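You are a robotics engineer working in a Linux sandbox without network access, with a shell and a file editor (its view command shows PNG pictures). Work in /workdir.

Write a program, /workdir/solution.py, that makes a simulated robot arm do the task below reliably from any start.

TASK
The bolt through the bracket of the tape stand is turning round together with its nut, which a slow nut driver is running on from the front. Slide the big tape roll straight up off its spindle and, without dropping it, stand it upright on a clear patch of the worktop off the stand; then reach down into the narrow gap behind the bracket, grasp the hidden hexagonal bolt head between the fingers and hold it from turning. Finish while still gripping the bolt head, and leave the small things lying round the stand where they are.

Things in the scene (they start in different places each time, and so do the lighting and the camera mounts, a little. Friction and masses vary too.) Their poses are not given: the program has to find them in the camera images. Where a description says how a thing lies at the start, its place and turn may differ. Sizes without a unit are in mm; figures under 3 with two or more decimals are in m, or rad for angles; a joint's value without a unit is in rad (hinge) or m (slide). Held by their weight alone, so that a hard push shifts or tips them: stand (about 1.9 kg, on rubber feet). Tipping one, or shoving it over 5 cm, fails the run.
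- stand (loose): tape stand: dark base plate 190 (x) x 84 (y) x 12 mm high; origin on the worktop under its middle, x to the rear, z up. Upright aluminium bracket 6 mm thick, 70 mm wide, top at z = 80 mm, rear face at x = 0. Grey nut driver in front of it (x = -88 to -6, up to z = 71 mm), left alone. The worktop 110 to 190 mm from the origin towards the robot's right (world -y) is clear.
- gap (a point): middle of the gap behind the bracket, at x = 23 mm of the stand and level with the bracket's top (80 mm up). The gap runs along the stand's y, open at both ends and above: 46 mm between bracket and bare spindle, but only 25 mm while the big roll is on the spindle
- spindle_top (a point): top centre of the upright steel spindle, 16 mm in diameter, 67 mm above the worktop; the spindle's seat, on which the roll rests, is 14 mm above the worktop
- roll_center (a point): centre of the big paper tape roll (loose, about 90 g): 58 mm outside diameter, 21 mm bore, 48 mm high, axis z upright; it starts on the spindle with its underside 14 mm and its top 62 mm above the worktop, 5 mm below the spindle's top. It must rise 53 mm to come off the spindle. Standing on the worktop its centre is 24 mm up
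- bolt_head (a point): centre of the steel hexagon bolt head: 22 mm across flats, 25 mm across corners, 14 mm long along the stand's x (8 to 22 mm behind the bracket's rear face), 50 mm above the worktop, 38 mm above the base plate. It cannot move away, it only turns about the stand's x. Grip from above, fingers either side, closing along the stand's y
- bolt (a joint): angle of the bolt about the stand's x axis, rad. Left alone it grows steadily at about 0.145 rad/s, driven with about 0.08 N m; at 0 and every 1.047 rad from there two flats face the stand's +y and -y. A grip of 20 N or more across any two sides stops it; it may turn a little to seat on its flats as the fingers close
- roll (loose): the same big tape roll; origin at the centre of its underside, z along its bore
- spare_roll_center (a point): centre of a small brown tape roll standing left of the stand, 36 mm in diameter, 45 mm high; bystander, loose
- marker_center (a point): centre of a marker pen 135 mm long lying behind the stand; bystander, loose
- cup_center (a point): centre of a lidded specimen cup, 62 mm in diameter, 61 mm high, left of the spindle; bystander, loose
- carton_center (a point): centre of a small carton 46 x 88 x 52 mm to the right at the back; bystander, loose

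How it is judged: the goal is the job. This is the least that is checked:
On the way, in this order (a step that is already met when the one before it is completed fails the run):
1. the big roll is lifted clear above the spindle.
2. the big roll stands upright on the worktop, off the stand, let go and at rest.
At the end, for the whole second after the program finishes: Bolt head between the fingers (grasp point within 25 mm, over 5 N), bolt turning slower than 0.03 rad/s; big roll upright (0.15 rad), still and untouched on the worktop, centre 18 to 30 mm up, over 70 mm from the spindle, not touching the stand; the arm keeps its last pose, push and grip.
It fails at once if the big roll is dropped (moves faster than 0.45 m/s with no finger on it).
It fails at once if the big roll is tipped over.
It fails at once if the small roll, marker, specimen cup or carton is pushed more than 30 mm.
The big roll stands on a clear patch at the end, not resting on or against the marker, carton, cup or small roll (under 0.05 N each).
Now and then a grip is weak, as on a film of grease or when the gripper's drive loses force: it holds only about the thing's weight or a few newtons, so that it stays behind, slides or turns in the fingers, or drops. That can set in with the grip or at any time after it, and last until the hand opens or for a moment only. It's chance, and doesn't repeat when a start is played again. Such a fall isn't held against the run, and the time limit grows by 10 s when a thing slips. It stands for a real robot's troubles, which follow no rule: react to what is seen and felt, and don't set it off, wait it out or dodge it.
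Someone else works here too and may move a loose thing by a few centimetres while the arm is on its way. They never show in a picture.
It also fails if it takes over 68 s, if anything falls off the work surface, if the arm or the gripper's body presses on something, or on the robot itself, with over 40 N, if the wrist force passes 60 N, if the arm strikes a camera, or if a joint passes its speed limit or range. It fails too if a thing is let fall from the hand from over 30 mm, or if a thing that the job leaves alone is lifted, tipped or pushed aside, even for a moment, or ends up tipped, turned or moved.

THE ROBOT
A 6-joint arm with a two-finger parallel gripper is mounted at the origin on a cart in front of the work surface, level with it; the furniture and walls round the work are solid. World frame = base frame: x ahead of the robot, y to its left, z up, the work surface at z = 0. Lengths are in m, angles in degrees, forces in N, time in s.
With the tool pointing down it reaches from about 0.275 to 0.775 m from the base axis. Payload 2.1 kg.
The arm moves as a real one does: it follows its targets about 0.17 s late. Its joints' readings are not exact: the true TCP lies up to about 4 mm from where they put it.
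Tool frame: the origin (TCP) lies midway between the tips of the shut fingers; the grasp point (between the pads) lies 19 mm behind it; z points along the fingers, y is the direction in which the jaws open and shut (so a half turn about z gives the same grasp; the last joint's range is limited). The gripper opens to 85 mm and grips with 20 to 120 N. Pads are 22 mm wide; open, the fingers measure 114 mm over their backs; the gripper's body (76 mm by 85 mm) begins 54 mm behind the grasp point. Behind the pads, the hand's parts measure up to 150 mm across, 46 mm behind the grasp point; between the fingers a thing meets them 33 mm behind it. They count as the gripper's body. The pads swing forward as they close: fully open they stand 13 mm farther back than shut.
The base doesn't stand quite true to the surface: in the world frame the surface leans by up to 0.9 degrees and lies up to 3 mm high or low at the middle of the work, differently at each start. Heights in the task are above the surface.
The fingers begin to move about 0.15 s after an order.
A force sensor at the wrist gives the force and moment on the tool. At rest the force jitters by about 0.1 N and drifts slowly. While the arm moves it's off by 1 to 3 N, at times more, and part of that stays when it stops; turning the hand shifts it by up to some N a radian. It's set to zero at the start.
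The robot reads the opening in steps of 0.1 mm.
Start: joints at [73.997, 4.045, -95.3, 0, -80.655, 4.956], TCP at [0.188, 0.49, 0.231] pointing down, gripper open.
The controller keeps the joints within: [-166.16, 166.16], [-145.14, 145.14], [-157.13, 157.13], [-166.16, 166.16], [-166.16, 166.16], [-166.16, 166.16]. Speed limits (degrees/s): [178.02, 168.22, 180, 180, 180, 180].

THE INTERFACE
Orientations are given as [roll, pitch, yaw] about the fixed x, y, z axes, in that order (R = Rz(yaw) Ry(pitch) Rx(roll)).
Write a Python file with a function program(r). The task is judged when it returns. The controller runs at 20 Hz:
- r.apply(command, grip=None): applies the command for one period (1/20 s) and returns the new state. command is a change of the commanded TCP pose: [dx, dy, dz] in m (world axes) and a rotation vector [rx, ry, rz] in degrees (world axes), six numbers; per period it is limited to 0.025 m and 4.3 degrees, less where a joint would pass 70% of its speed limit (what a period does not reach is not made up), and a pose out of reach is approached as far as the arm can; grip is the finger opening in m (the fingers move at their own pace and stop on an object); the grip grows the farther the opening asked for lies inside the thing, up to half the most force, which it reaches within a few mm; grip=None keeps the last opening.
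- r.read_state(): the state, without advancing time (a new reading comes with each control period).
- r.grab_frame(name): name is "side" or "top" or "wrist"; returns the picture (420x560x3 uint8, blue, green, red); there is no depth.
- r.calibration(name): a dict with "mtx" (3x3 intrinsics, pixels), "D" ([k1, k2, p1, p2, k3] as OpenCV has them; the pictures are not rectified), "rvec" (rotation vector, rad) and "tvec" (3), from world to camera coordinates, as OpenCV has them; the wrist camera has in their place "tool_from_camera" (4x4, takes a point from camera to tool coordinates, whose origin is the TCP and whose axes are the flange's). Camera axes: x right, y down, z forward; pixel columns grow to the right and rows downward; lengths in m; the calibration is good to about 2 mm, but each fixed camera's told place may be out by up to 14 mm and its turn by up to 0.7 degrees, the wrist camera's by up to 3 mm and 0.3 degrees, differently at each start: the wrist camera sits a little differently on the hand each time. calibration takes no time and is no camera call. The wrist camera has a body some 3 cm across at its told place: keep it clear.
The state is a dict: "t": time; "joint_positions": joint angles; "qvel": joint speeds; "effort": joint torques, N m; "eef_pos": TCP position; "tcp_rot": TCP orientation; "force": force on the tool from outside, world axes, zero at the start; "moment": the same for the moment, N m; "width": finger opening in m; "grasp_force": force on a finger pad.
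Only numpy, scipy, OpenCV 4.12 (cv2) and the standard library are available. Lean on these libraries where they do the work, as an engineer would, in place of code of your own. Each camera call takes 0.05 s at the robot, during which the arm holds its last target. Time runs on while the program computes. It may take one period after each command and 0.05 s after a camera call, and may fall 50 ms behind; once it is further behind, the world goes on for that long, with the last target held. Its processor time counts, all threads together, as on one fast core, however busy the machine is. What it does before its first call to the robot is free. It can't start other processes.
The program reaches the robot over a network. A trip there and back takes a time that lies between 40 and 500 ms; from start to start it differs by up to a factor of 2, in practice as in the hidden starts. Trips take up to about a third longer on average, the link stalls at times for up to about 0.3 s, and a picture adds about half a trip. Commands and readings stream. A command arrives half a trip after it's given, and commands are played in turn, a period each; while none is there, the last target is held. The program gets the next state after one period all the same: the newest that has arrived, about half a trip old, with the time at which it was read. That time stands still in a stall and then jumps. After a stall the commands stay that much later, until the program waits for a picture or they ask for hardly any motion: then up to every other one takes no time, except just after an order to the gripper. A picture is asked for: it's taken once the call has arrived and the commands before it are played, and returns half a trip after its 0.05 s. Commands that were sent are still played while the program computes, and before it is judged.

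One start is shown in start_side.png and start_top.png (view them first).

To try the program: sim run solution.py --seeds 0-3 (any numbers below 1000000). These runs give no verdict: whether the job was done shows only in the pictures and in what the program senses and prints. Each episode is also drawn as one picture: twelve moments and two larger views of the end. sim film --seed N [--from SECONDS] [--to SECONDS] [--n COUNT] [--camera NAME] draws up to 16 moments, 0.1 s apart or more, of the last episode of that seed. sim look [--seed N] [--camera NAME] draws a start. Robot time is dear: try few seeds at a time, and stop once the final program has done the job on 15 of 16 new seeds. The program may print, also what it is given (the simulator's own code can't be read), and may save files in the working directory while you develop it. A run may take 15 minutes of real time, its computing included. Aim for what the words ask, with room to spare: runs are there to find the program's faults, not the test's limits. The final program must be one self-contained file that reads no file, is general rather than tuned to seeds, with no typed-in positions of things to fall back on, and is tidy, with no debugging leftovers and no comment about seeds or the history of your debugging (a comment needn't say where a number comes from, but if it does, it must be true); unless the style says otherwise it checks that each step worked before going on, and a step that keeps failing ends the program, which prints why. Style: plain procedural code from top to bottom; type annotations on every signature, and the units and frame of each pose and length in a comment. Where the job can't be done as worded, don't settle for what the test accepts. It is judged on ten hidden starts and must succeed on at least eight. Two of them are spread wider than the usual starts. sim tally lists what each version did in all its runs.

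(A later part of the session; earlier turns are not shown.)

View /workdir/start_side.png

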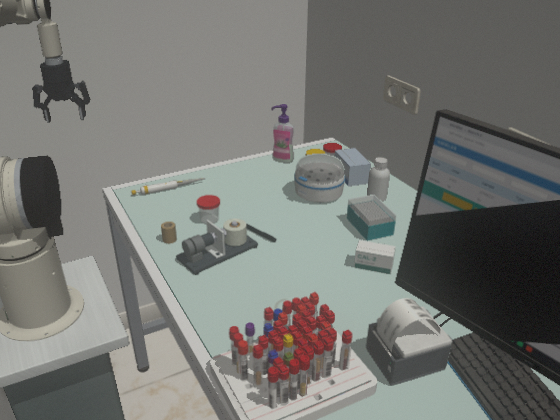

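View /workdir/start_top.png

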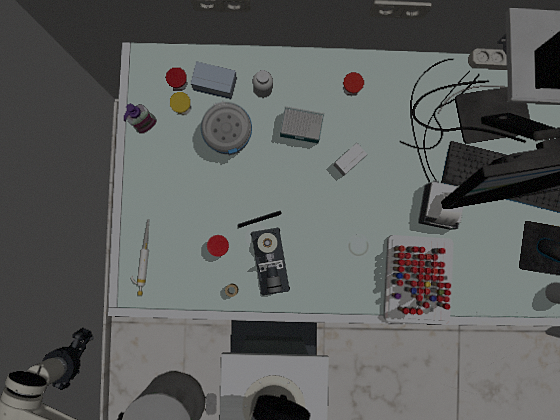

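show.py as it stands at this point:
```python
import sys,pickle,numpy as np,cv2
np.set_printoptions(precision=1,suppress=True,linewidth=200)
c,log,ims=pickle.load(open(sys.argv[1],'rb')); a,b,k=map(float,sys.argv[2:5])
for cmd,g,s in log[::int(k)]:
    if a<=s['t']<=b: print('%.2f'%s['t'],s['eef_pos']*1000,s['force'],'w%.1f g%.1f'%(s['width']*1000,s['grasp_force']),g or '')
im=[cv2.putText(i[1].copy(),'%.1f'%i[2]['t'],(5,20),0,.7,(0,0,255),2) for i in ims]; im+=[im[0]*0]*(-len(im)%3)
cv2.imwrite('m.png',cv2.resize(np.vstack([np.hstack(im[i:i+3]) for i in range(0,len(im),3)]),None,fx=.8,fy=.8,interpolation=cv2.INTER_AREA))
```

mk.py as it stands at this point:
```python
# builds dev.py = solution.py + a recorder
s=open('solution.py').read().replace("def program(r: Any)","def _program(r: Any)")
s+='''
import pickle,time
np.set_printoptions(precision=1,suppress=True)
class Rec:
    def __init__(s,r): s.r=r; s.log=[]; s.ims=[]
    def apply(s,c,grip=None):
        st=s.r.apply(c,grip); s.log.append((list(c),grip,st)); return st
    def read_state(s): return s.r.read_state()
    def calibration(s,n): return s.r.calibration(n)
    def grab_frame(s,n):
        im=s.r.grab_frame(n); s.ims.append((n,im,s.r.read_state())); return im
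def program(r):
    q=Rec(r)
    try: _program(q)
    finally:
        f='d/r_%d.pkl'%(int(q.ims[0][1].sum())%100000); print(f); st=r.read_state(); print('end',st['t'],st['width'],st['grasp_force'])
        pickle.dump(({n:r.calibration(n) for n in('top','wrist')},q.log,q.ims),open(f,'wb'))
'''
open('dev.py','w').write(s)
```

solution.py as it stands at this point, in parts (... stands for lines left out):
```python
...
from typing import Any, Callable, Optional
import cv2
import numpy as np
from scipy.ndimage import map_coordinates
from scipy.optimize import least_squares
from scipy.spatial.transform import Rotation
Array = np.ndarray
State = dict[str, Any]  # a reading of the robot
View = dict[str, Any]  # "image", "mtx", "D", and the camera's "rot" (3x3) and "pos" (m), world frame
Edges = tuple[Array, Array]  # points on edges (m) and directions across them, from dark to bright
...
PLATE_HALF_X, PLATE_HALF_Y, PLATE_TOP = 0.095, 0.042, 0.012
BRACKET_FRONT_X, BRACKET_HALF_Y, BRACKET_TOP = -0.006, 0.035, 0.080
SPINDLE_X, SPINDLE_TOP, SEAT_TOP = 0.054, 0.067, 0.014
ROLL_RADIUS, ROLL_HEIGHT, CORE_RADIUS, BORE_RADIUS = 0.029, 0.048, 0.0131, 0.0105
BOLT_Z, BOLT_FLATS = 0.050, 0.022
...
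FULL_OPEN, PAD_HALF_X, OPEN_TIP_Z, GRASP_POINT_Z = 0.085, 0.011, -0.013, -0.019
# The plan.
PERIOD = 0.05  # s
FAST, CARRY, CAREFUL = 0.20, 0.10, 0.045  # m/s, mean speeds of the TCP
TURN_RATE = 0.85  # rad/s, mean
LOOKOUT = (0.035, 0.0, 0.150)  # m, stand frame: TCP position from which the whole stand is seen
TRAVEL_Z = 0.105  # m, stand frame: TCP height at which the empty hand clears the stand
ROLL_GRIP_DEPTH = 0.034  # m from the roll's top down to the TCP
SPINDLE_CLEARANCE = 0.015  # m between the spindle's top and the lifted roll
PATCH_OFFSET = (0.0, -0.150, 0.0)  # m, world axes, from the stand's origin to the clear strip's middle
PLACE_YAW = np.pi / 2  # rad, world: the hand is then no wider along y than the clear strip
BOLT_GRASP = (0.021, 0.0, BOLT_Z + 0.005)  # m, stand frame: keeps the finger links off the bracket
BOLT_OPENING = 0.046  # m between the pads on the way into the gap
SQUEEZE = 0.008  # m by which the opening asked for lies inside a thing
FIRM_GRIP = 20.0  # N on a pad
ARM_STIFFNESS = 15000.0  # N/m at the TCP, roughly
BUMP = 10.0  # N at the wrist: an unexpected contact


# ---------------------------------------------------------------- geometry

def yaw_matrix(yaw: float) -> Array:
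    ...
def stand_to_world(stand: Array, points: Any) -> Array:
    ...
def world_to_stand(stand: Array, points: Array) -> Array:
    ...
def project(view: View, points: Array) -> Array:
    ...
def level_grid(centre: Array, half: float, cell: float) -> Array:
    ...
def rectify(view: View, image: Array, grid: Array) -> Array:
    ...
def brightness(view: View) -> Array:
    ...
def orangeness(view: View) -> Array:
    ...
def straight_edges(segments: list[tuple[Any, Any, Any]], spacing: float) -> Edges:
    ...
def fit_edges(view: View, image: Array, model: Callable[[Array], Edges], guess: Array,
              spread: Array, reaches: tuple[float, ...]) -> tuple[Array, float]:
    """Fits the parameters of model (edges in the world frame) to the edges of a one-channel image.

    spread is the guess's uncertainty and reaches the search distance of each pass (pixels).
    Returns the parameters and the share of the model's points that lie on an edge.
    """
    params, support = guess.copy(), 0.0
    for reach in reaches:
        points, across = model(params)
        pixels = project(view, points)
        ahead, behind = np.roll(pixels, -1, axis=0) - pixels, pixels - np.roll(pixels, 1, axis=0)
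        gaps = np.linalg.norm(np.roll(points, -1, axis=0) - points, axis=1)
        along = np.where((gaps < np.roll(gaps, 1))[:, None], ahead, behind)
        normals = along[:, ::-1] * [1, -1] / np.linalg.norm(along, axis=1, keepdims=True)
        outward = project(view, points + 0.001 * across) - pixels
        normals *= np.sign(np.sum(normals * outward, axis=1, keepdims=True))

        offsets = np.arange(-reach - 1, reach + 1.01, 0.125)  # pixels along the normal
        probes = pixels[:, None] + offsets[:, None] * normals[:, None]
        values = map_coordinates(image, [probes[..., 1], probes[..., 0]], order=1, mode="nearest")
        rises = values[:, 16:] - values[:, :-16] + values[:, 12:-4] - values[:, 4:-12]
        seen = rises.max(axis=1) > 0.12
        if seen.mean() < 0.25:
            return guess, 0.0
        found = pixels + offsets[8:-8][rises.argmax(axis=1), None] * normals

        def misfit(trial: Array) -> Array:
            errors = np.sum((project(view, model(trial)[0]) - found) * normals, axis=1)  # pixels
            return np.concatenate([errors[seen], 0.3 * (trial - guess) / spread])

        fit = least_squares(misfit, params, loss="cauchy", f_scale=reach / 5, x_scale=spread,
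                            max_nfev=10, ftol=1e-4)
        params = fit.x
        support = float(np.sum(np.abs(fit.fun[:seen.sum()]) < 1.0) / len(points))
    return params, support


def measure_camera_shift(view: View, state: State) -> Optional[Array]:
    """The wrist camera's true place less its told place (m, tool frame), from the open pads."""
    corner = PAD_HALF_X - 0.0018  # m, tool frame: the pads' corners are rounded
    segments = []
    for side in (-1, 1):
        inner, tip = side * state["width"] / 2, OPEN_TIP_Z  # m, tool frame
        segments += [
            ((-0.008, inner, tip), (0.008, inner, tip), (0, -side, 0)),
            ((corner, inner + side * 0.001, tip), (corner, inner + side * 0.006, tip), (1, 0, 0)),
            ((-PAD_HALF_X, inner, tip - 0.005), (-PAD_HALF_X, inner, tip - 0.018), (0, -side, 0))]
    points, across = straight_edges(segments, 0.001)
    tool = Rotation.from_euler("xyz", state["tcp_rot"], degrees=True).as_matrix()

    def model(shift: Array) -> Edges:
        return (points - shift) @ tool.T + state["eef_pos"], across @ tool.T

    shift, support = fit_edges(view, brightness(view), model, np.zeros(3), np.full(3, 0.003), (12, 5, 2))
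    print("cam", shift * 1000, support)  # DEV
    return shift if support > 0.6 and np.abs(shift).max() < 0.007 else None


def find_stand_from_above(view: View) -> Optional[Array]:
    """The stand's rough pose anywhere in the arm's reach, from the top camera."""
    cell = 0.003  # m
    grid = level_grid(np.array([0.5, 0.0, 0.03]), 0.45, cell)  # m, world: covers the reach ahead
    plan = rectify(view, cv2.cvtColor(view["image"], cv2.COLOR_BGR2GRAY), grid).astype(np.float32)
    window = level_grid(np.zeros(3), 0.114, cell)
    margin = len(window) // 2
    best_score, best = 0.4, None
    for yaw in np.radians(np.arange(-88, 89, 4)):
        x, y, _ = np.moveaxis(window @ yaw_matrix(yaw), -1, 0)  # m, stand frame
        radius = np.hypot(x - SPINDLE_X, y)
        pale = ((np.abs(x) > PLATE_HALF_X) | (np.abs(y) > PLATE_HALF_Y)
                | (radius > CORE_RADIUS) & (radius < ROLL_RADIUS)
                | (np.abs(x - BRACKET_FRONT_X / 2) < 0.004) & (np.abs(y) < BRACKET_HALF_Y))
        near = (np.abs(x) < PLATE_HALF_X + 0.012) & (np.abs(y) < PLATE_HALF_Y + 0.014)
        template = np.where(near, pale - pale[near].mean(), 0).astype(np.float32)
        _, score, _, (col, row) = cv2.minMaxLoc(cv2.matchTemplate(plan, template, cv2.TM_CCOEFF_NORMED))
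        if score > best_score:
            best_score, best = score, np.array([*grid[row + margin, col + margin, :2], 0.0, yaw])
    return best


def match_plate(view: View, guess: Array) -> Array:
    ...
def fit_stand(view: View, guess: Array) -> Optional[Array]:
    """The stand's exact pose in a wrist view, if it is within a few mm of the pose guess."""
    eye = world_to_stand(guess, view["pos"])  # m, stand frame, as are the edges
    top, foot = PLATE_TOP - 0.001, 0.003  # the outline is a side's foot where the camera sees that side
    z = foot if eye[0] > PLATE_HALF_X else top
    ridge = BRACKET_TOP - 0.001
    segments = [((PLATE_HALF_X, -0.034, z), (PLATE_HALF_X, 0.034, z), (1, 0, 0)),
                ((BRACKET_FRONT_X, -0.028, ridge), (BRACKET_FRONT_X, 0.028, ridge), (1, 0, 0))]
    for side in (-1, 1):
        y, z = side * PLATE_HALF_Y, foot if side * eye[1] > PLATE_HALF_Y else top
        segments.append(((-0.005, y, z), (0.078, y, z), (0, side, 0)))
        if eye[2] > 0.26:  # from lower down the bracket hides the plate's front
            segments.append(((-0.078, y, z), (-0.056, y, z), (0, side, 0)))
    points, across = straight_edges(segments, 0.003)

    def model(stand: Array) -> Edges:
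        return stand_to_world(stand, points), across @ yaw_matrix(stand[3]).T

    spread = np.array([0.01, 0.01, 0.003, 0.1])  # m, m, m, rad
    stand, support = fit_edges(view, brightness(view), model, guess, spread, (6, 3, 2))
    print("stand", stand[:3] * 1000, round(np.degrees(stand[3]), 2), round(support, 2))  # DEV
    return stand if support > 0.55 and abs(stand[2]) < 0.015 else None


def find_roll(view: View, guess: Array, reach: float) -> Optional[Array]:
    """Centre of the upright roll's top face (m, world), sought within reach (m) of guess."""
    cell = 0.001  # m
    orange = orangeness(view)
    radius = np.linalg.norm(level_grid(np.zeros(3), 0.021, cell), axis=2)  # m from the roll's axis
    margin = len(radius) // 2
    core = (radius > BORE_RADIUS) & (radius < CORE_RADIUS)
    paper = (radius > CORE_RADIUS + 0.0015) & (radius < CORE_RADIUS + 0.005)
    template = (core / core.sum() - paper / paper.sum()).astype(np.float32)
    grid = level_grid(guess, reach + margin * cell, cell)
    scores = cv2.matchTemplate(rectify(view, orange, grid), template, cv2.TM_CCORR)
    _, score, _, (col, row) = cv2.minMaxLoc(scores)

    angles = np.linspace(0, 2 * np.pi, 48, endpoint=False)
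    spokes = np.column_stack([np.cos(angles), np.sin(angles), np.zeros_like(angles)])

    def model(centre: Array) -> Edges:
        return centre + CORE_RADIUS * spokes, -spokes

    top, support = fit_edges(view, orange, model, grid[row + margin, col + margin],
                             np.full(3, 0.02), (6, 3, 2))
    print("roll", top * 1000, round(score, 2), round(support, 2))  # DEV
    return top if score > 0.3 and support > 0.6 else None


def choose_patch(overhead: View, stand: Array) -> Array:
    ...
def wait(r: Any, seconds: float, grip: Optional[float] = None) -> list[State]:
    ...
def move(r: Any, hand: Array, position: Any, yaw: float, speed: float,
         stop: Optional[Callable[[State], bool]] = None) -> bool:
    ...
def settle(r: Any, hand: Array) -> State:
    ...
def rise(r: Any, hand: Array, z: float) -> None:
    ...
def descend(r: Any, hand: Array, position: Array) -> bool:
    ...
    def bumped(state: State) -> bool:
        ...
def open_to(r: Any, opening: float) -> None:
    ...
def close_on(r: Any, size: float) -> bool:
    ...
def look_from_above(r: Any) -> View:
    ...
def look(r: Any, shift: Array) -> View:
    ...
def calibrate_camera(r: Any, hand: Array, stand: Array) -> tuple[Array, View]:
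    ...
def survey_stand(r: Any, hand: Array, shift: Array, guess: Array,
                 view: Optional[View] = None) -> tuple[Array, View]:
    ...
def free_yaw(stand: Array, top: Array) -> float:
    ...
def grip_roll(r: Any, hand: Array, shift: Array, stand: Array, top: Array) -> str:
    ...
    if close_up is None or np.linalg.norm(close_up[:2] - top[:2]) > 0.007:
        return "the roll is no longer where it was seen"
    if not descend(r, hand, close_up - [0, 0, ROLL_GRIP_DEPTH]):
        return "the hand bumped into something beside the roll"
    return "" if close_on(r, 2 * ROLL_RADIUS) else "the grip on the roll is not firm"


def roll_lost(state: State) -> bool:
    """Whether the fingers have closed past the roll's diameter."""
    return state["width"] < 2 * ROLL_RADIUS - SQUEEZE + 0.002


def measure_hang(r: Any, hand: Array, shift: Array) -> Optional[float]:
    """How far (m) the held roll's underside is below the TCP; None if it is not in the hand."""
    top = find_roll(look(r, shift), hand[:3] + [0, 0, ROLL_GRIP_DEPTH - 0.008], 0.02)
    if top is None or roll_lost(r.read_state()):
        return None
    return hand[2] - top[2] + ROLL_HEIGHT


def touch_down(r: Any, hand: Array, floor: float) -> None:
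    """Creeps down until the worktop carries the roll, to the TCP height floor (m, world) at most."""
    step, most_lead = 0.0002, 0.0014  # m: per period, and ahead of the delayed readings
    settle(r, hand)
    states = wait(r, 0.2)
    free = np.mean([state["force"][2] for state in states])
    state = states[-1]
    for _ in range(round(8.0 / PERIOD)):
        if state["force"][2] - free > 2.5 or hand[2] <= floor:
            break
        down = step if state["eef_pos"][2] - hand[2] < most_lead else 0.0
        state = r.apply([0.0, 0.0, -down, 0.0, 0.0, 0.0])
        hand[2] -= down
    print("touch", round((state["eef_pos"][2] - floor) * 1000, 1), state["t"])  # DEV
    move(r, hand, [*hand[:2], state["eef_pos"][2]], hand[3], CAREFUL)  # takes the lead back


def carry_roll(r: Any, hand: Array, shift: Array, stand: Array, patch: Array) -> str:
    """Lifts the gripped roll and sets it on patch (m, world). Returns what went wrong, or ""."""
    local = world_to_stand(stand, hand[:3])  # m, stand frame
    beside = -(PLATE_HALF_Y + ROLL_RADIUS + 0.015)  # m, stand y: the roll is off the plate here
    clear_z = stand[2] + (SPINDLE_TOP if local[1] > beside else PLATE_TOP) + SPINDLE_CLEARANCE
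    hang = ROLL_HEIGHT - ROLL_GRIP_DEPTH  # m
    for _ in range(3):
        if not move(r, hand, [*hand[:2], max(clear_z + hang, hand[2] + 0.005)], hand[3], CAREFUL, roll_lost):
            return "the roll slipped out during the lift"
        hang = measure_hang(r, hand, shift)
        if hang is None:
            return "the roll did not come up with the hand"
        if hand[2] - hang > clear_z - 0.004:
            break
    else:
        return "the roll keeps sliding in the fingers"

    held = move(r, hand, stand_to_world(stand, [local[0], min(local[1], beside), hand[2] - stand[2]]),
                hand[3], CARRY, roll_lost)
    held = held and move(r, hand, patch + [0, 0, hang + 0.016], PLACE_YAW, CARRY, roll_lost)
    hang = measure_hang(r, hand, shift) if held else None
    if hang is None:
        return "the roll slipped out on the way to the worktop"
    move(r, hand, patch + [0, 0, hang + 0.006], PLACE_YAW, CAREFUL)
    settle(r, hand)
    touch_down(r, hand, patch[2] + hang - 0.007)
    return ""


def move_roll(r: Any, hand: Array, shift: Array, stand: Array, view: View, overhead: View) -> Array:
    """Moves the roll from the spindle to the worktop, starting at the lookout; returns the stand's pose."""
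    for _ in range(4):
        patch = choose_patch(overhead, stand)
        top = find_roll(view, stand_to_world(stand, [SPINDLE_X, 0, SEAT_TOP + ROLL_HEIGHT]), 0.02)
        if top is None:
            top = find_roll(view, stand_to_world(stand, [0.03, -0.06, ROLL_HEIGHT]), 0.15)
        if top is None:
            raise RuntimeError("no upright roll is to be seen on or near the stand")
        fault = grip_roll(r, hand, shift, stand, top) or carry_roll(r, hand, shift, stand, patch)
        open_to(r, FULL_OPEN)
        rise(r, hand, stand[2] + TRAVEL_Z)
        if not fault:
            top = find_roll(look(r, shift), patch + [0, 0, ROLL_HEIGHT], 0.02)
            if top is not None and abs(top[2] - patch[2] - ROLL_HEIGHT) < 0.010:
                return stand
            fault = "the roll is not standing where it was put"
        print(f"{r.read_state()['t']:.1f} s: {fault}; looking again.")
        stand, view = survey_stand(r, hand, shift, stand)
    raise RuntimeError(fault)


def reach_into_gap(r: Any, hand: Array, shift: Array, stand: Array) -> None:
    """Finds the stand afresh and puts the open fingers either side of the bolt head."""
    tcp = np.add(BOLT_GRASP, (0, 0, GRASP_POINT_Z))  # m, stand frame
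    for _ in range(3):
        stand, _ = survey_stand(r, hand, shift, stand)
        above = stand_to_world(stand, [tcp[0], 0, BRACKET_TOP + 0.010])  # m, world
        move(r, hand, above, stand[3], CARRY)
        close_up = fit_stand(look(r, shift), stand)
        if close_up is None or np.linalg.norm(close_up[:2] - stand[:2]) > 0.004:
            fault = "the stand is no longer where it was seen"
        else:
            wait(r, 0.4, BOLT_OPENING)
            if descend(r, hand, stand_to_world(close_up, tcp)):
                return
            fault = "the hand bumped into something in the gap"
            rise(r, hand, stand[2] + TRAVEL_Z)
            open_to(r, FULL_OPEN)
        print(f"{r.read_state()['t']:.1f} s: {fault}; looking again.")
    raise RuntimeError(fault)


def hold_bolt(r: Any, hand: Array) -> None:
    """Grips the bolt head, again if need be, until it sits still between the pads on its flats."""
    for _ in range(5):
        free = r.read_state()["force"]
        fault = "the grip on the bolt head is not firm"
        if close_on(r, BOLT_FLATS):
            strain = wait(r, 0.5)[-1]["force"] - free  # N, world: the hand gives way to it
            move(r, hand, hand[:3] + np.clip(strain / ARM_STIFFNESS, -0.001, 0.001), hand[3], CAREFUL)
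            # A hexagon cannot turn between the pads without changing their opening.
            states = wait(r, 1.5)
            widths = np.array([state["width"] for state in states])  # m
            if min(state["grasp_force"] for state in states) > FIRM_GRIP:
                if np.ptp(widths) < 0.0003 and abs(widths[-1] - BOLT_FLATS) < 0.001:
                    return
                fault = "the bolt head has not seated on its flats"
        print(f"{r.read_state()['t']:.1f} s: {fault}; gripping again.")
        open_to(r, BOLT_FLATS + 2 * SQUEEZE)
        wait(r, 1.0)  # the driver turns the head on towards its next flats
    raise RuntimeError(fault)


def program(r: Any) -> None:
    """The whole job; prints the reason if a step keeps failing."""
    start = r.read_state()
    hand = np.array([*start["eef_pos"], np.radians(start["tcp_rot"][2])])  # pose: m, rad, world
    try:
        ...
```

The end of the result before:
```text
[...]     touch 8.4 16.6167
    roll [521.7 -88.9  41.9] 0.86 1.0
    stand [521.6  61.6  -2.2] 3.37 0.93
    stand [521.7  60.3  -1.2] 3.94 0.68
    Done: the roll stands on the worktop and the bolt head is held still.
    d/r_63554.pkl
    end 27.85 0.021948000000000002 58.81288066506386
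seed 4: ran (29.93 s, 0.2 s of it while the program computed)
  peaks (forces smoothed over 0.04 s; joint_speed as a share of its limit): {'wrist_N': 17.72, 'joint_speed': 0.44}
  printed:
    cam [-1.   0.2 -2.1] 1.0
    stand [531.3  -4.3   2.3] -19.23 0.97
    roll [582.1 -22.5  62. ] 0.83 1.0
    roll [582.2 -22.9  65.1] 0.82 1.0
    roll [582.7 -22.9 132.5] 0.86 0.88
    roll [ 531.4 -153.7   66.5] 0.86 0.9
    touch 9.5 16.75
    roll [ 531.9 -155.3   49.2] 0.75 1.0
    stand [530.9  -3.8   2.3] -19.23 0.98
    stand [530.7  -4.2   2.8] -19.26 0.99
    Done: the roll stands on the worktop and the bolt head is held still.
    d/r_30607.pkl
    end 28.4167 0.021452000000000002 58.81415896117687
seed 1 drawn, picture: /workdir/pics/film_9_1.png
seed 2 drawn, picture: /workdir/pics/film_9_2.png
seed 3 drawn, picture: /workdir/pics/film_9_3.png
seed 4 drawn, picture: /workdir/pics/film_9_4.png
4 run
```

```bash
cd /workdir; python3 show.py d/r_45531.pkl 6.5 10 3; python3 show.py d/r_45531.pkl 19.5 22.5 3; for f in 45531 99315 30607 63554; do python3 show.py d/r_$f.pkl 20 70 3 | tail -18; echo; done
```

View /workdir/m.png

View /workdir/pics/film_9_1.png

```text
6.58 [574.2 159.8  30.6] [-2.6 -0.3 -0. ] w66.5 g0.0 0.05872727272727273
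6.74 [574.2 159.8  30.5] [-2.5 -0.3  0.1] w63.6 g0.0 0.054363636363636364
6.90 [574.2 159.8  30.5] [-2.7 -0.4  2.3] w59.0 g2.3 0.05
7.05 [574.3 159.8  31. ] [-6.7 -0.6 17.6] w56.8 g59.8 
7.17 [574.4 159.9  30.8] [-2.7 -0.3  3.7] w55.9 g36.3 
7.35 [574.2 159.8  30.5] [-2.5 -0.2  0.4] w56.5 g3.6 
7.48 [574.2 159.8  30.5] [-2.2 -0.1  0.2] w56.5 g3.5 
7.65 [573.2 159.4  33.1] [-2.5 -0.9 -0.4] w56.5 g3.2 
7.80 [573.8 159.6  40.1] [-2.8 -0.6  0.5] w56.5 g2.5 
7.95 [574.1 159.8  48.6] [-1.6 -0.6  0. ] w56.4 g3.5 
8.09 [574.2 159.8  57.1] [-2.5 -0.3 -0.4] w56.2 g3.5 
8.25 [574.2 159.8  67.2] [-3.2 -0.  -0.2] w50.0 g0.0 0.085
8.39 [574.3 159.8  76. ] [-2.5 -0.5  0.4] w50.0 g0.0 0.085
8.53 [574.5 159.9  81.2] [-2.7 -0.3  0.3] w55.9 g0.0 0.085
8.70 [574.1 159.7  81.7] [-2.6 -0.4 -0.1] w79.1 g0.0 0.085
8.85 [574.1 159.7  81.8] [-2.5 -0.3  0. ] w84.9 g0.0 
8.99 [574.1 159.8  81.8] [-2.5 -0.3 -0.1] w84.9 g0.0 
9.15 [573.8 159.7  84.5] [-2.4 -0.5  0.1] w84.9 g0.0 
9.29 [574.1 159.8  94. ] [-2.1  0.5 -0.1] w84.9 g0.0 
9.43 [574.7 160.  103.1] [-2.4 -0.4  0.4] w84.9 g0.0 
9.57 [573.7 159.6 106.6] [-2.   0.3  0.2] w84.9 g0.0 
9.75 [568.5 157.8 118.5] [-2.4 -0.2  0.4] w84.9 g0.0 
9.88 [563.2 156.  132.9] [-2.3 -0.7  0.1] w84.9 g0.0 
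19.58 [521.6  -8.7  29.2] [ 1.1  0.7 -1.1] w55.6 g63.5 
19.74 [522.2  -8.7  26.8] [ 0.7  0.5 -0.7] w55.6 g63.5 
19.90 [521.2  -8.8  20.6] [ 0.8  0.9 -1.5] w55.6 g63.5 
20.05 [521.3  -8.8  19.3] [ 0.8  0.9 -1.1] w55.6 g63.5 
20.20 [521.5  -8.8  19.3] [ 0.9  1.  -1. ] w55.6 g63.5 
20.35 [521.6  -8.8  19.3] [ 0.9  0.8 -1.1] w55.6 g63.5 
20.50 [521.6  -8.8  19.3] [ 0.9  0.9 -1.1] w55.6 g63.5 
20.65 [521.6  -8.8  19.1] [ 0.8  0.8 -1.1] w55.6 g63.5 
20.80 [521.5  -8.8  18.5] [ 0.8  0.5 -1. ] w55.6 g63.5 
20.95 [521.4  -8.8  18.1] [ 0.7  0.6 -1.1] w55.6 g63.5 
21.09 [521.5  -8.8  17.9] [ 0.8  0.6 -1. ] w55.6 g63.5 
21.25 [521.5  -8.8  17.3] [ 1.   0.6 -1.2] w55.6 g63.5 
21.40 [521.4  -8.8  16.9] [ 0.9  0.8 -1. ] w55.6 g63.5 
21.54 [521.5  -8.8  16.7] [ 0.4 -0.1  2.3] w55.6 g63.7 
21.70 [521.5  -8.9  16.6] [-2.  -0.4  9.9] w55.6 g64.7 0.085
21.84 [521.5  -8.9  16.6] [-2.8 -0.2 12.1] w55.6 g64.9 0.085
21.99 [521.5  -8.9  16.6] [ 2.9  1.1 -0.4] w56.0 g30.0 0.085
22.15 [521.5  -8.9  16.6] [1.1 0.9 0.3] w77.5 g0.0 0.085
22.28 [521.4  -8.9  16.6] [1.1 0.8 0.3] w84.9 g0.0 
22.44 [521.4  -8.9  16.8] [1.2 0.8 0.3] w84.9 g0.0 
29.66 [541.5 148.4  36.1] [-2.1 -0.2  0.1] w30.9 g0.0 0.02418181818181818
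29.81 [541.5 148.4  36.1] [-2.3 -0.2  0.2] w29.0 g0.0 0.019818181818181818
29.96 [541.6 148.2  36.1] [ 0.7 -6.3  0.1] w24.8 g3.4 0.015454545454545452
30.11 [541.8 147.6  36.2] [-2.3 -4.9  9.7] w21.5 g58.9 
30.26 [541.8 147.6  36.2] [-2.1 -5.   9.9] w21.5 g58.2 
30.40 [541.8 147.6  36.2] [-2.  -4.9  9.8] w21.5 g58.2 
30.56 [541.8 147.6  36.2] [-2.  -5.   9.9] w21.5 g58.2 
30.71 [541.8 147.6  36.2] [-2.  -4.9 10. ] w21.5 g58.2 
30.86 [541.8 147.6  36.2] [-2.  -4.9  9.9] w21.5 g58.2 
31.01 [541.9 147.6  36.2] [-2.2 -4.2  9.9] w21.5 g58.2 
31.15 [541.9 147.5  36.3] [-2.4 -2.5  6.7] w21.5 g58.3 
31.30 [541.8 147.5  36.3] [-2.  -2.4  6.2] w21.5 g58.4 
31.46 [541.9 147.5  36.3] [-1.9 -2.2  6.2] w21.5 g58.4 
31.60 [541.9 147.5  36.3] [-2.  -2.3  6. ] w21.5 g58.4 
31.76 [541.9 147.5  36.3] [-1.9 -2.2  6.1] w21.5 g58.4 
31.91 [541.9 147.5  36.3] [-1.9 -2.2  6.1] w21.5 g58.4 
32.06 [541.8 147.5  36.3] [-2.  -2.4  6. ] w21.5 g58.4 
32.21 [541.8 147.5  36.3] [-2.  -2.3  6.1] w21.5 g58.4 

26.87 [539.8 -10.1  36. ] [-1.8 -1.2 -0.1] w30.0 g0.0 0.019818181818181818
27.01 [539.8 -10.1  36. ] [-2.1 -1.7 -0.1] w25.9 g0.4 0.015454545454545452
27.17 [539.6 -11.   35.9] [-5.  -5.6  9.2] w22.1 g35.8 
27.32 [539.6 -11.   36. ] [-5.1 -6.4 13.4] w21.2 g58.1 
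27.48 [539.6 -11.   36. ] [-5.1 -6.4 13.3] w21.2 g58.1 
27.62 [539.6 -11.   36. ] [-5.1 -6.4 13.3] w21.2 g58.1 
27.74 [539.6 -11.   36. ] [-5.1 -6.4 13.4] w21.2 g58.1 
27.91 [539.6 -11.   36. ] [-5.2 -6.4 13.5] w21.2 g58.1 
28.07 [539.6 -11.   36. ] [-5.2 -6.5 13.4] w21.2 g58.1 
28.23 [539.6 -11.1  36.1] [-3.8 -4.5  6.5] w21.2 g58.3 
28.35 [539.6 -11.1  36.2] [-3.1 -4.3  3.4] w21.2 g58.5 
28.49 [539.5 -11.   36.3] [-1.7 -5.8 -0.7] w21.2 g58.6 
28.68 [539.5 -11.   36.3] [-0.5 -6.5 -2.7] w21.2 g58.7 
28.82 [539.5 -11.   36.3] [-0.5 -6.5 -2.9] w21.2 g58.7 
28.98 [539.5 -11.   36.3] [-0.4 -6.5 -2.8] w21.2 g58.7 
29.12 [539.5 -11.   36.3] [-0.4 -6.5 -2.8] w21.2 g58.7 
29.27 [539.5 -11.   36.3] [-0.4 -6.5 -2.9] w21.2 g58.7 
29.42 [539.5 -11.   36.3] [-0.5 -6.5 -2.8] w21.2 g58.7 

25.77 [550.7 -10.9  39.1] [0.6 3.1 0.1] w30.1 g0.0 0.022727272727272724
25.90 [550.6 -11.   39. ] [0.7 3.1 0.1] w28.8 g0.0 0.01836363636363636
26.07 [550.6 -11.3  39. ] [-1.6 -2.8  0.8] w24.3 g3.3 0.013999999999999999
26.23 [550.5 -11.7  39. ] [-2.4 -0.9 12.9] w21.5 g58.1 
26.38 [550.5 -11.7  39. ] [-2.4 -1.1 13. ] w21.5 g58.1 
26.52 [550.5 -11.7  39. ] [-2.5 -1.  12.9] w21.5 g58.1 
26.66 [550.5 -11.7  39. ] [-2.3 -1.  12.9] w21.5 g58.1 
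26.82 [550.5 -11.7  39. ] [-2.4 -1.1 12.9] w21.5 g58.1 
26.97 [550.5 -11.7  39. ] [-2.4 -1.1 12.8] w21.5 g58.1 
27.10 [550.5 -11.7  39. ] [-2.4 -1.  12.9] w21.5 g58.1 
27.25 [550.4 -11.7  39.2] [-0.9  0.7  5.6] w21.5 g58.4 
27.40 [550.4 -11.7  39.3] [-0.   0.9  2.8] w21.5 g58.5 
27.57 [550.4 -11.7  39.3] [ 1.5 -0.8 -1.4] w21.5 g58.7 
27.72 [550.4 -11.7  39.4] [ 3.2 -1.7 -4.3] w21.5 g58.8 
27.86 [550.4 -11.7  39.4] [ 3.5 -1.7 -5. ] w21.5 g58.8 
28.01 [550.4 -11.7  39.4] [ 3.5 -1.8 -4.9] w21.5 g58.8 
28.18 [550.4 -11.7  39.4] [ 3.4 -1.8 -4.8] w21.5 g58.8 
28.31 [550.4 -11.7  39.4] [ 3.6 -1.8 -4.9] w21.5 g58.8 

25.19 [542.7  61.9  35.3] [ 0.1 -0.9 -0.5] w35.2 g0.0 0.02418181818181818
25.32 [542.7  61.9  35.2] [ 0.1 -0.8 -0.3] w30.0 g0.0 0.019818181818181818
25.50 [542.7  61.8  35.2] [ 0.2 -4.  -0.4] w25.8 g1.5 0.015454545454545452
25.64 [542.8  61.4  35.3] [-2.1 -2.3  9.4] w22.4 g49.3 
25.79 [542.8  61.4  35.3] [-2.5 -2.3 11.3] w22.1 g58.2 
25.93 [542.8  61.4  35.3] [-2.4 -2.2 11.2] w22.1 g58.2 
26.08 [542.8  61.4  35.3] [-2.6 -2.2 11.1] w22.1 g58.2 
26.24 [542.8  61.4  35.3] [-2.6 -2.3 11.1] w22.1 g58.2 
26.39 [542.8  61.4  35.3] [-2.5 -2.3 11.1] w22.1 g58.2 
26.54 [542.8  61.4  35.3] [-2.4 -2.1 11.1] w22.1 g58.2 
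26.70 [542.8  61.4  35.4] [-1.1 -2.2  4.7] w21.9 g58.4 
26.84 [542.8  61.4  35.5] [-0.  -2.8  2.9] w21.9 g58.5 
26.99 [542.7  61.4  35.5] [ 2.4 -3.9 -0.6] w21.9 g58.7 
27.14 [542.7  61.5  35.6] [ 3.8 -4.7 -3.3] w21.9 g58.8 
27.29 [542.7  61.5  35.6] [ 4.3 -4.9 -3.9] w21.9 g58.8 
27.44 [542.7  61.5  35.6] [ 4.4 -4.9 -4. ] w21.9 g58.8 
27.58 [542.7  61.5  35.6] [ 4.4 -4.9 -4. ] w21.9 g58.8 
27.74 [542.7  61.5  35.6] [ 4.4 -4.9 -4.1] w21.9 g58.8
```

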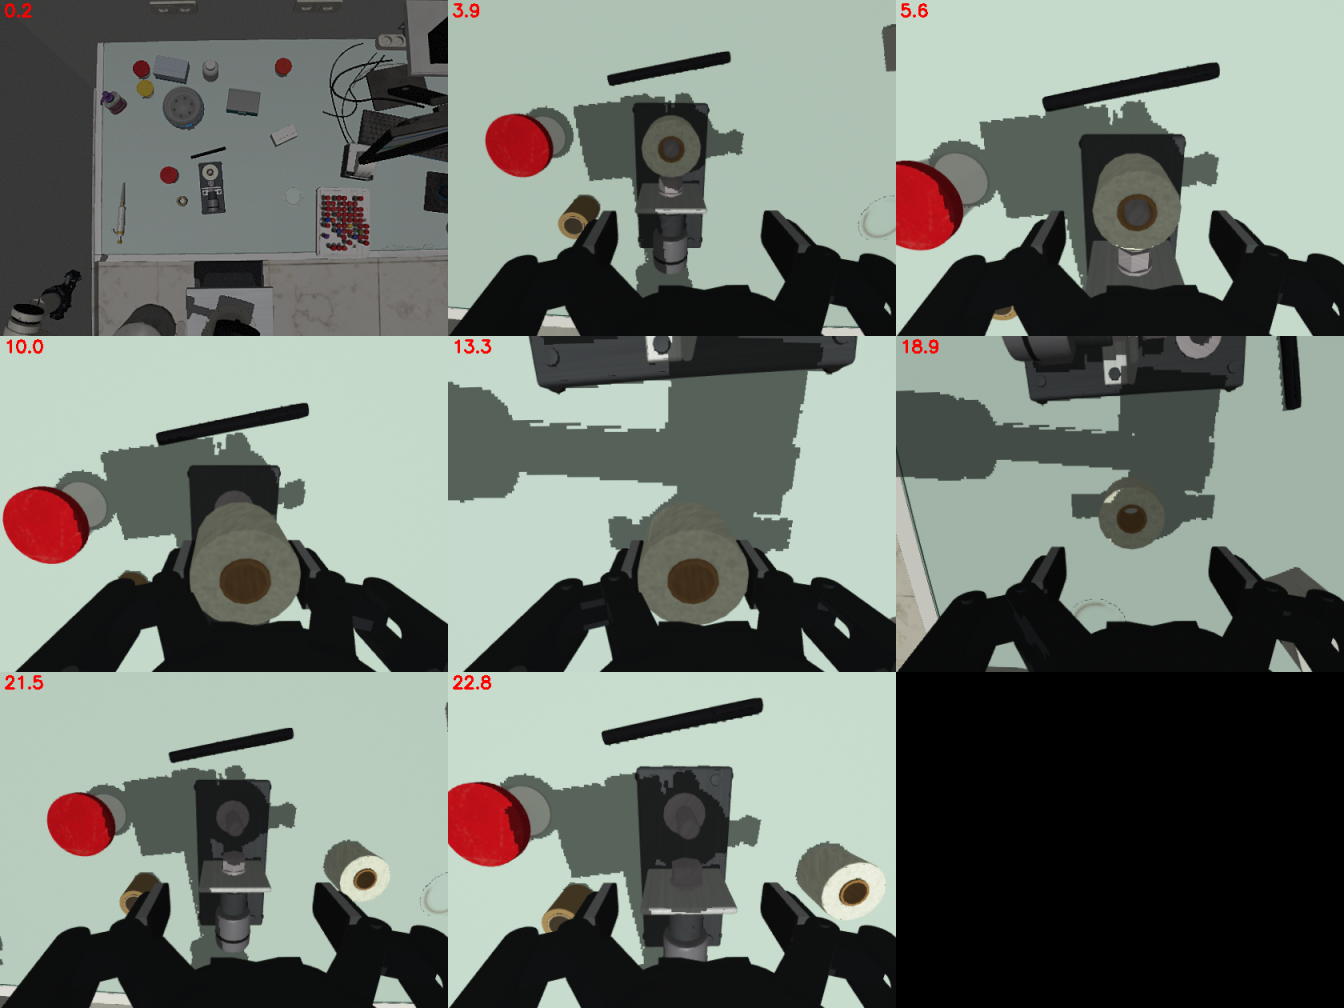

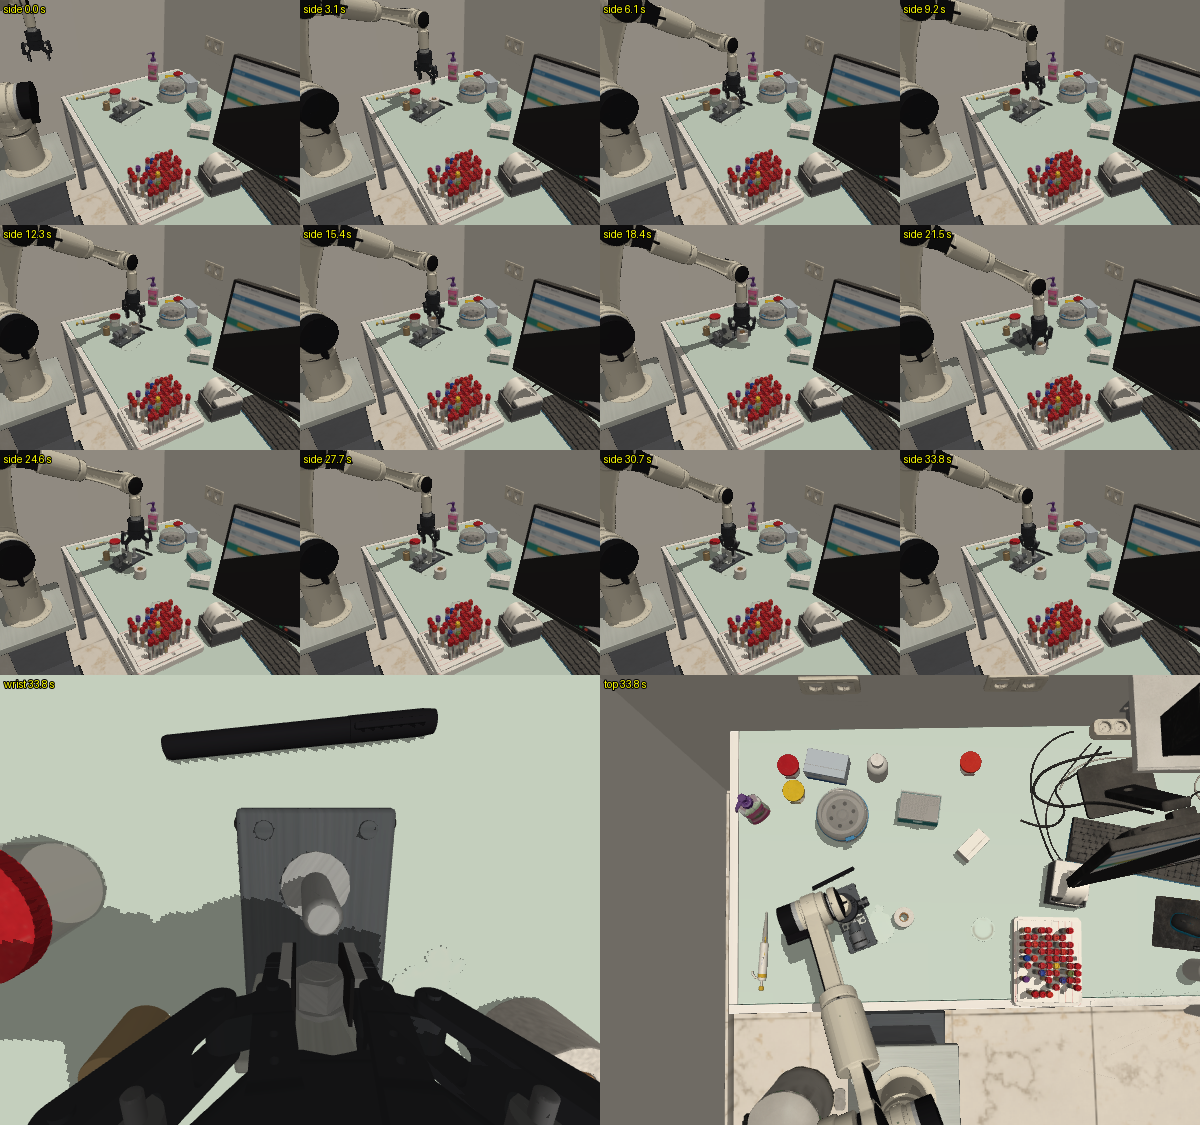

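```bash
cd /workdir; cat > ed.py <<'E'
s=open('solution.py').read()
def between(a,b,new):
    global s
    i=s.index(a); j=s.index(b,i); s=s[:i]+new+s[j:]
def rep(a,b):
    global s
    assert a in s,a
    s=s.replace(a,b)
def save(): open('solution.py','w').write(s)
E
python3 - <<'E'
from ed import *
rep("reaches: tuple[float, ...]) -> tuple[Array, float]:","reaches: tuple[float, ...]) -> tuple[Array, Array]:")
rep("Returns the parameters and the share of the model's points that lie on an edge.","Returns the parameters and, for each of the model's points, whether it lies on an edge.")
rep("params, support = guess.copy(), 0.0","params = guess")
rep("return guess, 0.0","return guess, np.zeros_like(seen)")
between("        support = float(np.sum(","def measure_camera_shift",'''    on_edge = seen.copy()
    on_edge[seen] = np.abs(fit.fun[:seen.sum()]) < 1.0
    return params, on_edge


''')
between("    shift, support = fit_edges","def find_stand_from_above",'''    shift, on_edge = fit_edges(view, brightness(view), model, np.zeros(3), np.full(3, 0.003), (12, 5, 2))
    print("cam", shift * 1000, round(on_edge.mean(), 2))  # DEV
    return shift if on_edge.mean() > 0.75 and np.abs(shift).max() < 0.007 else None


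''')
between("    stand, support = fit_edges","def find_roll",'''    image = brightness(view)
    # A wide search may catch a shadow's edge and a narrow one may miss the stand's: take the better.
    fits = [fit_edges(view, image, model, guess, spread, reaches) for reaches in ((6, 3, 2), (3, 2, 2))]
    stand, on_edge = fits[int(np.argmax([hits.sum() for _, hits in fits]))]
    support = min(on_edge[across[:, axis] != 0].mean() for axis in (0, 1))
    print("stand", stand[:3] * 1000, round(np.degrees(stand[3]), 2), round(support, 2))  # DEV
    return stand if support > 0.6 and abs(stand[2]) < 0.015 else None


''')
rep("top, support = fit_edges","top, on_edge = fit_edges")
rep("round(score, 2), round(support, 2)","round(score, 2), round(on_edge.mean(), 2)")
rep("score > 0.3 and support > 0.6","score > 0.3 and on_edge.mean() > 0.6")
rep("ARM_STIFFNESS = 15000.0","ARM_STIFFNESS = 22000.0")
rep("""            states = wait(r, 1.5)
            widths = np.array([state["width"] for state in states])  # m""","""            states = wait(r, 1.6)
            widths = np.array([state["width"] for state in states[-round(1.0 / PERIOD):]])  # m""")
rep("abs(widths[-1] - BOLT_FLATS) < 0.001:","-0.002 < widths[-1] - BOLT_FLATS < 0.0012:")
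between("def roll_lost","def touch_down",'''def grip_weak(state: State) -> bool:
    """Whether the pads press too lightly to be trusted."""
    return state["grasp_force"] < FIRM_GRIP


def roll_lost(state: State) -> bool:
    """Whether the fingers have closed past the roll's diameter."""
    return state["width"] < 2 * ROLL_RADIUS - SQUEEZE + 0.002 and grip_weak(state)


def measure_hang(r: Any, hand: Array, shift: Array) -> Optional[float]:
    """How far (m) the held roll's underside is below the TCP; None if it is not in the hand."""
    view = look(r, shift)
    if roll_lost(r.read_state()):
        return None
    for slide in (0.0, 0.015, 0.030):  # m that the roll may have slid down the pads
        top = find_roll(view, hand[:3] + [0, 0, ROLL_GRIP_DEPTH - slide], 0.015)
        if top is not None:
            return hand[2] - top[2] + ROLL_HEIGHT
    return ROLL_HEIGHT  # felt but not seen: the lowest it can hang


''')
between("def touch_down","def reach_into_gap",'''def touch_down(r: Any, hand: Array, floor: float) -> None:
    """Creeps down until the worktop carries the roll, to the TCP height floor (m, world) at most."""
    step, most_lead = 0.0002, 0.0014  # m: per period, and ahead of the delayed readings
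    settle(r, hand)
    states = wait(r, 0.2)
    free = np.mean([state["force"][2] for state in states])
    state = states[-1]
    for _ in range(round(15.0 / PERIOD)):
        if state["force"][2] - free > 2.5 or hand[2] <= floor or roll_lost(state):
            break
        down = step if state["eef_pos"][2] - hand[2] < most_lead else 0.0
        state = r.apply([0.0, 0.0, -down, 0.0, 0.0, 0.0])
        hand[2] -= down
    print("touch", round((state["eef_pos"][2] - floor) * 1000, 1), state["t"])  # DEV
    move(r, hand, [*hand[:2], state["eef_pos"][2]], hand[3], CAREFUL)  # takes the lead back


def lift_roll(r: Any, hand: Array, shift: Array, clear_z: float) -> Optional[float]:
    """Lifts the gripped roll straight up until its underside is at clear_z (m, world).

    Returns how far (m) the underside hangs below the TCP. If the grip gives way, the roll is
    lowered to where it came from and None is returned.
    """
    hang = ROLL_HEIGHT - ROLL_GRIP_DEPTH
    rest_z = hand[2] - hang  # m, world: where the underside rests now
    for _ in range(3):
        lifted = move(r, hand, [*hand[:2], max(clear_z, rest_z + 0.005) + hang], hand[3], CAREFUL, grip_weak)
        hang = measure_hang(r, hand, shift)
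        if hang is None:
            return None
        if grip_weak(r.read_state()) or hang > ROLL_HEIGHT - LEAST_GRIP_DEPTH:
            break
        if lifted and hand[2] - hang > clear_z - 0.004:
            return hang
    descend(r, hand, np.array([*hand[:2], min(hand[2], rest_z + hang + 0.003)]))
    return None


def set_roll_down(r: Any, hand: Array, shift: Array, stand: Array, patch: Array, hang: float) -> bool:
    """Carries the roll, hanging hang (m) below the TCP, onto patch (m, world); False if it is lost."""
    pad_forces = []  # N, since the hang was last measured

    def may_strike(state: State) -> bool:
        """Whether the roll may have slid, and could then reach the worktop."""
        pad_forces.append(state["grasp_force"])
        return min(pad_forces) < FIRM_GRIP and hand[2] < patch[2] + ROLL_HEIGHT + 0.005

    x, y, z = world_to_stand(stand, hand[:3])  # m, stand frame
    move(r, hand, stand_to_world(stand, [x, min(y, BESIDE_STAND), z]), hand[3], CARRY, may_strike)
    move(r, hand, patch + [0, 0, hang + 0.016], PLACE_YAW, CARRY, may_strike)
    move(r, hand, [*patch[:2], hand[2]], PLACE_YAW, CARRY, roll_lost)
    new_hang = measure_hang(r, hand, shift)
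    if new_hang is None:
        return False
    if descend(r, hand, np.array([*patch[:2], min(hand[2], patch[2] + new_hang + 0.008)])):
        touch_down(r, hand, patch[2] + ROLL_HEIGHT - ROLL_GRIP_DEPTH - 0.006)
    return True


def carry_roll(r: Any, hand: Array, shift: Array, stand: Array, patch: Array) -> str:
    """Lifts the gripped roll and sets it on patch (m, world). Returns what went wrong, or ""."""
    over_stand = world_to_stand(stand, hand[:3])[1] > BESIDE_STAND
    hang = lift_roll(r, hand, shift, stand[2] + (SPINDLE_TOP if over_stand else PLATE_TOP) + LIFT_CLEARANCE)
    if hang is None:
        return "the grip on the roll gave way during the lift"
    if not set_roll_down(r, hand, shift, stand, patch, hang):
        return "the roll slipped out on the way to the worktop"
    return ""


def search_roll(r: Any, hand: Array, shift: Array, stand: Array, view: View) -> Array:
    """Centre of the roll's top (m, world): on the spindle in the view given, or else nearby."""
    top = find_roll(view, stand_to_world(stand, [SPINDLE_X, 0, SEAT_TOP + ROLL_HEIGHT]), 0.02)
    if top is not None:
        return top
    for x, y in ((-0.02, -0.10), (-0.09, -0.16), (0.03, 0.02)):  # m, stand frame: places to look from
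        move(r, hand, stand_to_world(stand, [x, y, LOOKOUT[2]]), stand[3], FAST)
        view = look(r, shift)
        for rest in (0.0, SEAT_TOP, SPINDLE_TOP):  # m: heights at which the roll may have come to rest
            top = find_roll(view, stand_to_world(stand, [x + 0.05, y, rest + ROLL_HEIGHT]), 0.13)
            if top is not None:
                return top
    raise RuntimeError("no upright roll is to be seen on or near the stand")


def stands_on(patch: Array, top: Optional[Array]) -> bool:
    """Whether a roll with its top at top stands on the worktop at patch (both m, world)."""
    return top is not None and bool(np.all(np.abs(top - patch - [0, 0, ROLL_HEIGHT]) < [0.02, 0.015, 0.01]))


def move_roll(r: Any, hand: Array, shift: Array, stand: Array, view: View, overhead: View) -> Array:
    """Moves the roll from the spindle to the worktop, starting at the lookout; returns the stand's pose."""
    for _ in range(4):
        patch = choose_patch(overhead, stand)  # m, world
        top = search_roll(r, hand, shift, stand, view)  # m, world
        if stands_on(patch, top):
            return stand
        fault = grip_roll(r, hand, shift, stand, top) or carry_roll(r, hand, shift, stand, patch)
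        open_to(r, FULL_OPEN)
        rise(r, hand, stand[2] + TRAVEL_Z)
        if not fault:
            if stands_on(patch, find_roll(look(r, shift), patch + [0, 0, ROLL_HEIGHT], 0.02)):
                return stand
            fault = "the roll is not standing where it was put"
        print(f"{r.read_state()['t']:.1f} s: {fault}; looking again.")
        stand, view = survey_stand(r, hand, shift, stand)
    raise RuntimeError(fault)


''')
rep("SPINDLE_CLEARANCE = 0.015  # m between the spindle's top and the lifted roll\n","""LEAST_GRIP_DEPTH = 0.018  # m: a roll that has slid further than this is gripped anew
LIFT_CLEARANCE = 0.015  # m between the lifted roll and what it passes over
BESIDE_STAND = -(PLATE_HALF_Y + ROLL_RADIUS + 0.015)  # m, stand y at which the roll is off the plate
""")
save()
E
python3 mk.py; sim run dev.py --seeds 5-10
```

```text
seed 5: ran (28.8 s, 0.22 s of it while the program computed)
  peaks (forces smoothed over 0.04 s; joint_speed as a share of its limit): {'wrist_N': 17.8, 'joint_speed': 0.45}
  printed:
    cam [-2.5 -0.4 -0.9] 1.0
    stand [431.  123.7   0.2] -10.09 0.89
    roll [483.2 112.9  61.1] 0.66 1.0
    roll [483.7 112.6  63. ] 0.59 1.0
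    roll [483.8 112.5 130.1] 0.55 0.9
    roll [431.2 -26.1  64.2] 0.58 0.98
    touch 5.9 16.1
    roll [431.1 -27.1  47.2] 0.71 1.0
    stand [430.7 124.   -0. ] -10.15 0.95
    stand [430.4 123.4  -0.1] -10.06 0.91
    Done: the roll stands on the worktop and the bolt head is held still.
    d/r_24551.pkl
    end 27.35 0.0217 58.35717111825943
seed 6: ran (30.7 s, 0.21 s of it while the program computed)
  peaks (forces smoothed over 0.04 s; joint_speed as a share of its limit): {'wrist_N': 19.75, 'joint_speed': 0.46}
  printed:
    cam [-0.4 -0.7  2.5] 1.0
    stand [432.6  14.2   2.9] -5.89 0.91
    roll [486.9   8.1  63.5] 0.87 1.0
    roll [486.3   8.2  64.9] 0.93 1.0
    roll [487.    8.4 133.8] 0.93 0.9
    roll [ 432.8 -134.6   67.5] 0.93 0.9
    touch 6.9 17.3583
    roll [ 433.1 -136.7   49.9] 0.87 1.0
    stand [431.7  15.    2.7] -5.79 0.95
    stand [431.6  14.4   2.9] -5.8 0.95
    Done: the roll stands on the worktop and the bolt head is held still.
    d/r_63611.pkl
    end 29.1833 0.022196 58.36379416286945
seed 7: ran (28.86 s, 0.22 s of it while the program computed)
  peaks (forces smoothed over 0.04 s; joint_speed as a share of its limit): {'wrist_N': 17.75, 'joint_speed': 0.43}
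  printed:
    cam [-0.5  1.1  1.1] 0.97
    stand [559.8 143.4   3.1] -12.57 0.98
    roll [611.6 130.9  62.5] 0.62 1.0
    roll [611.8 130.4  64.9] 0.66 1.0
    roll [612.2 130.2 133.2] 0.64 0.92
    roll [559.9  -6.1  67.3] 0.64 0.96
    touch 5.0 16.35
    roll [559.5  -7.4  47.3] 0.58 1.0
    stand [559.5 143.6   2.8] -12.64 0.95
    stand [559.2 143.2   2.6] -12.56 0.95
    Done: the roll stands on the worktop and the bolt head is held still.
    d/r_43107.pkl
    end 27.4333 0.021948000000000002 58.341889679431915
seed 8: ran (36.2 s, 0.33 s of it while the program computed)
  peaks (forces smoothed over 0.04 s; joint_speed as a share of its limit): {'wrist_N': 17.36, 'joint_speed': 0.46}
  printed:
    cam [0.2 1.4 1.2] 1.0
    stand [522.1 145.9  -0.4] 12.87 0.89
    roll [575.4 157.9  62.3] 0.59 1.0
    roll [575.3 158.7  63.5] 0.59 1.0
    roll [574.5 158.8  63.9] 0.57 0.92
    9.7 s: the grip on the roll gave way during the lift; looking again.
    stand [520.6 146.3  -1. ] 12.99 0.95
    roll [573.6 158.5  62.6] 0.6 1.0
    roll [574.8 158.7  63.4] 0.61 1.0
    roll [574.8 159.1 129. ] 0.59 0.92
    roll [520.6  -3.3  63.1] 0.58 0.85
    touch 9.3 23.2333
    roll [521.1  -4.1  50.5] 0.61 1.0
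    stand [521.  146.5  -0.6] 12.98 0.95
    stand [520.8 146.2  -0.4] 12.98 0.93
    Done: the roll stands on the worktop and the bolt head is held still.
    d/r_21550.pkl
    end 34.675 0.022072 58.32418955862522
seed 9: ran (29.27 s, 0.22 s of it while the program computed)
  peaks (forces smoothed over 0.04 s; joint_speed as a share of its limit): {'wrist_N': 16.69, 'joint_speed': 0.45}
  printed:
    cam [-0.3 -0.9  0.9] 1.0
    stand [584.5  11.5  -1.5] 12.61 1.0
    roll [637.1  23.6  58.7] 0.83 1.0
    roll [636.6  23.5  60.2] 0.82 1.0
    roll [637.   23.7 129.3] 0.81 0.96
    roll [ 584.5 -137.5   62.9] 0.8 0.94
    touch 7.7 16.625
    roll [ 585.2 -139.5   44.4] 0.75 1.0
    stand [584.3  11.7  -1.8] 12.58 0.95
    stand [583.9  11.4  -1.1] 12.6 0.98
    Done: the roll stands on the worktop and the bolt head is held still.
    d/r_29204.pkl
    end 27.75 0.022196 58.32318976521492
seed 10: ran (37.31 s, 0.31 s of it while the program computed)
  peaks (forces smoothed over 0.04 s; joint_speed as a share of its limit): {'wrist_N': 17.16, 'joint_speed': 0.44}
  printed:
    cam [ 1.3  2.1 -1.1] 1.0
    stand [529.4  45.    1.3] -16.19 0.91
    roll [581.5  28.7  63.7] 0.62 1.0
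    roll [581.4  27.8  63.9] 0.63 1.0
    roll [581.5  28.   66.2] 0.64 0.9
    10.1 s: the grip on the roll gave way during the lift; looking again.
    stand [528.9  45.    1.2] -16.13 0.98
    roll [580.4  28.9  63.6] 0.62 1.0
    roll [581.2  28.   65. ] 0.64 0.98
    roll [581.6  28.1 131.5] 0.62 0.9
    roll [ 529.  -104.2   65.6] 0.63 0.9
    touch 8.2 24.25
    roll [ 529.3 -105.8   50.7] 0.62 1.0
    stand [529.   45.2   0.9] -16.18 0.95
    stand [528.7  44.6   1.4] -16.06 0.91
    Done: the roll stands on the worktop and the bolt head is held still.
    d/r_22691.pkl
    end 35.8167 0.0217 58.3490576595068
seed 5 drawn, picture: /workdir/pics/film_15_5.png
seed 6 drawn, picture: /workdir/pics/film_15_6.png
seed 7 drawn, picture: /workdir/pics/film_15_7.png
seed 8 drawn, picture: /workdir/pics/film_15_8.png
seed 9 drawn, picture: /workdir/pics/film_15_9.png
seed 10 drawn, picture: /workdir/pics/film_15_10.png
6 run
```

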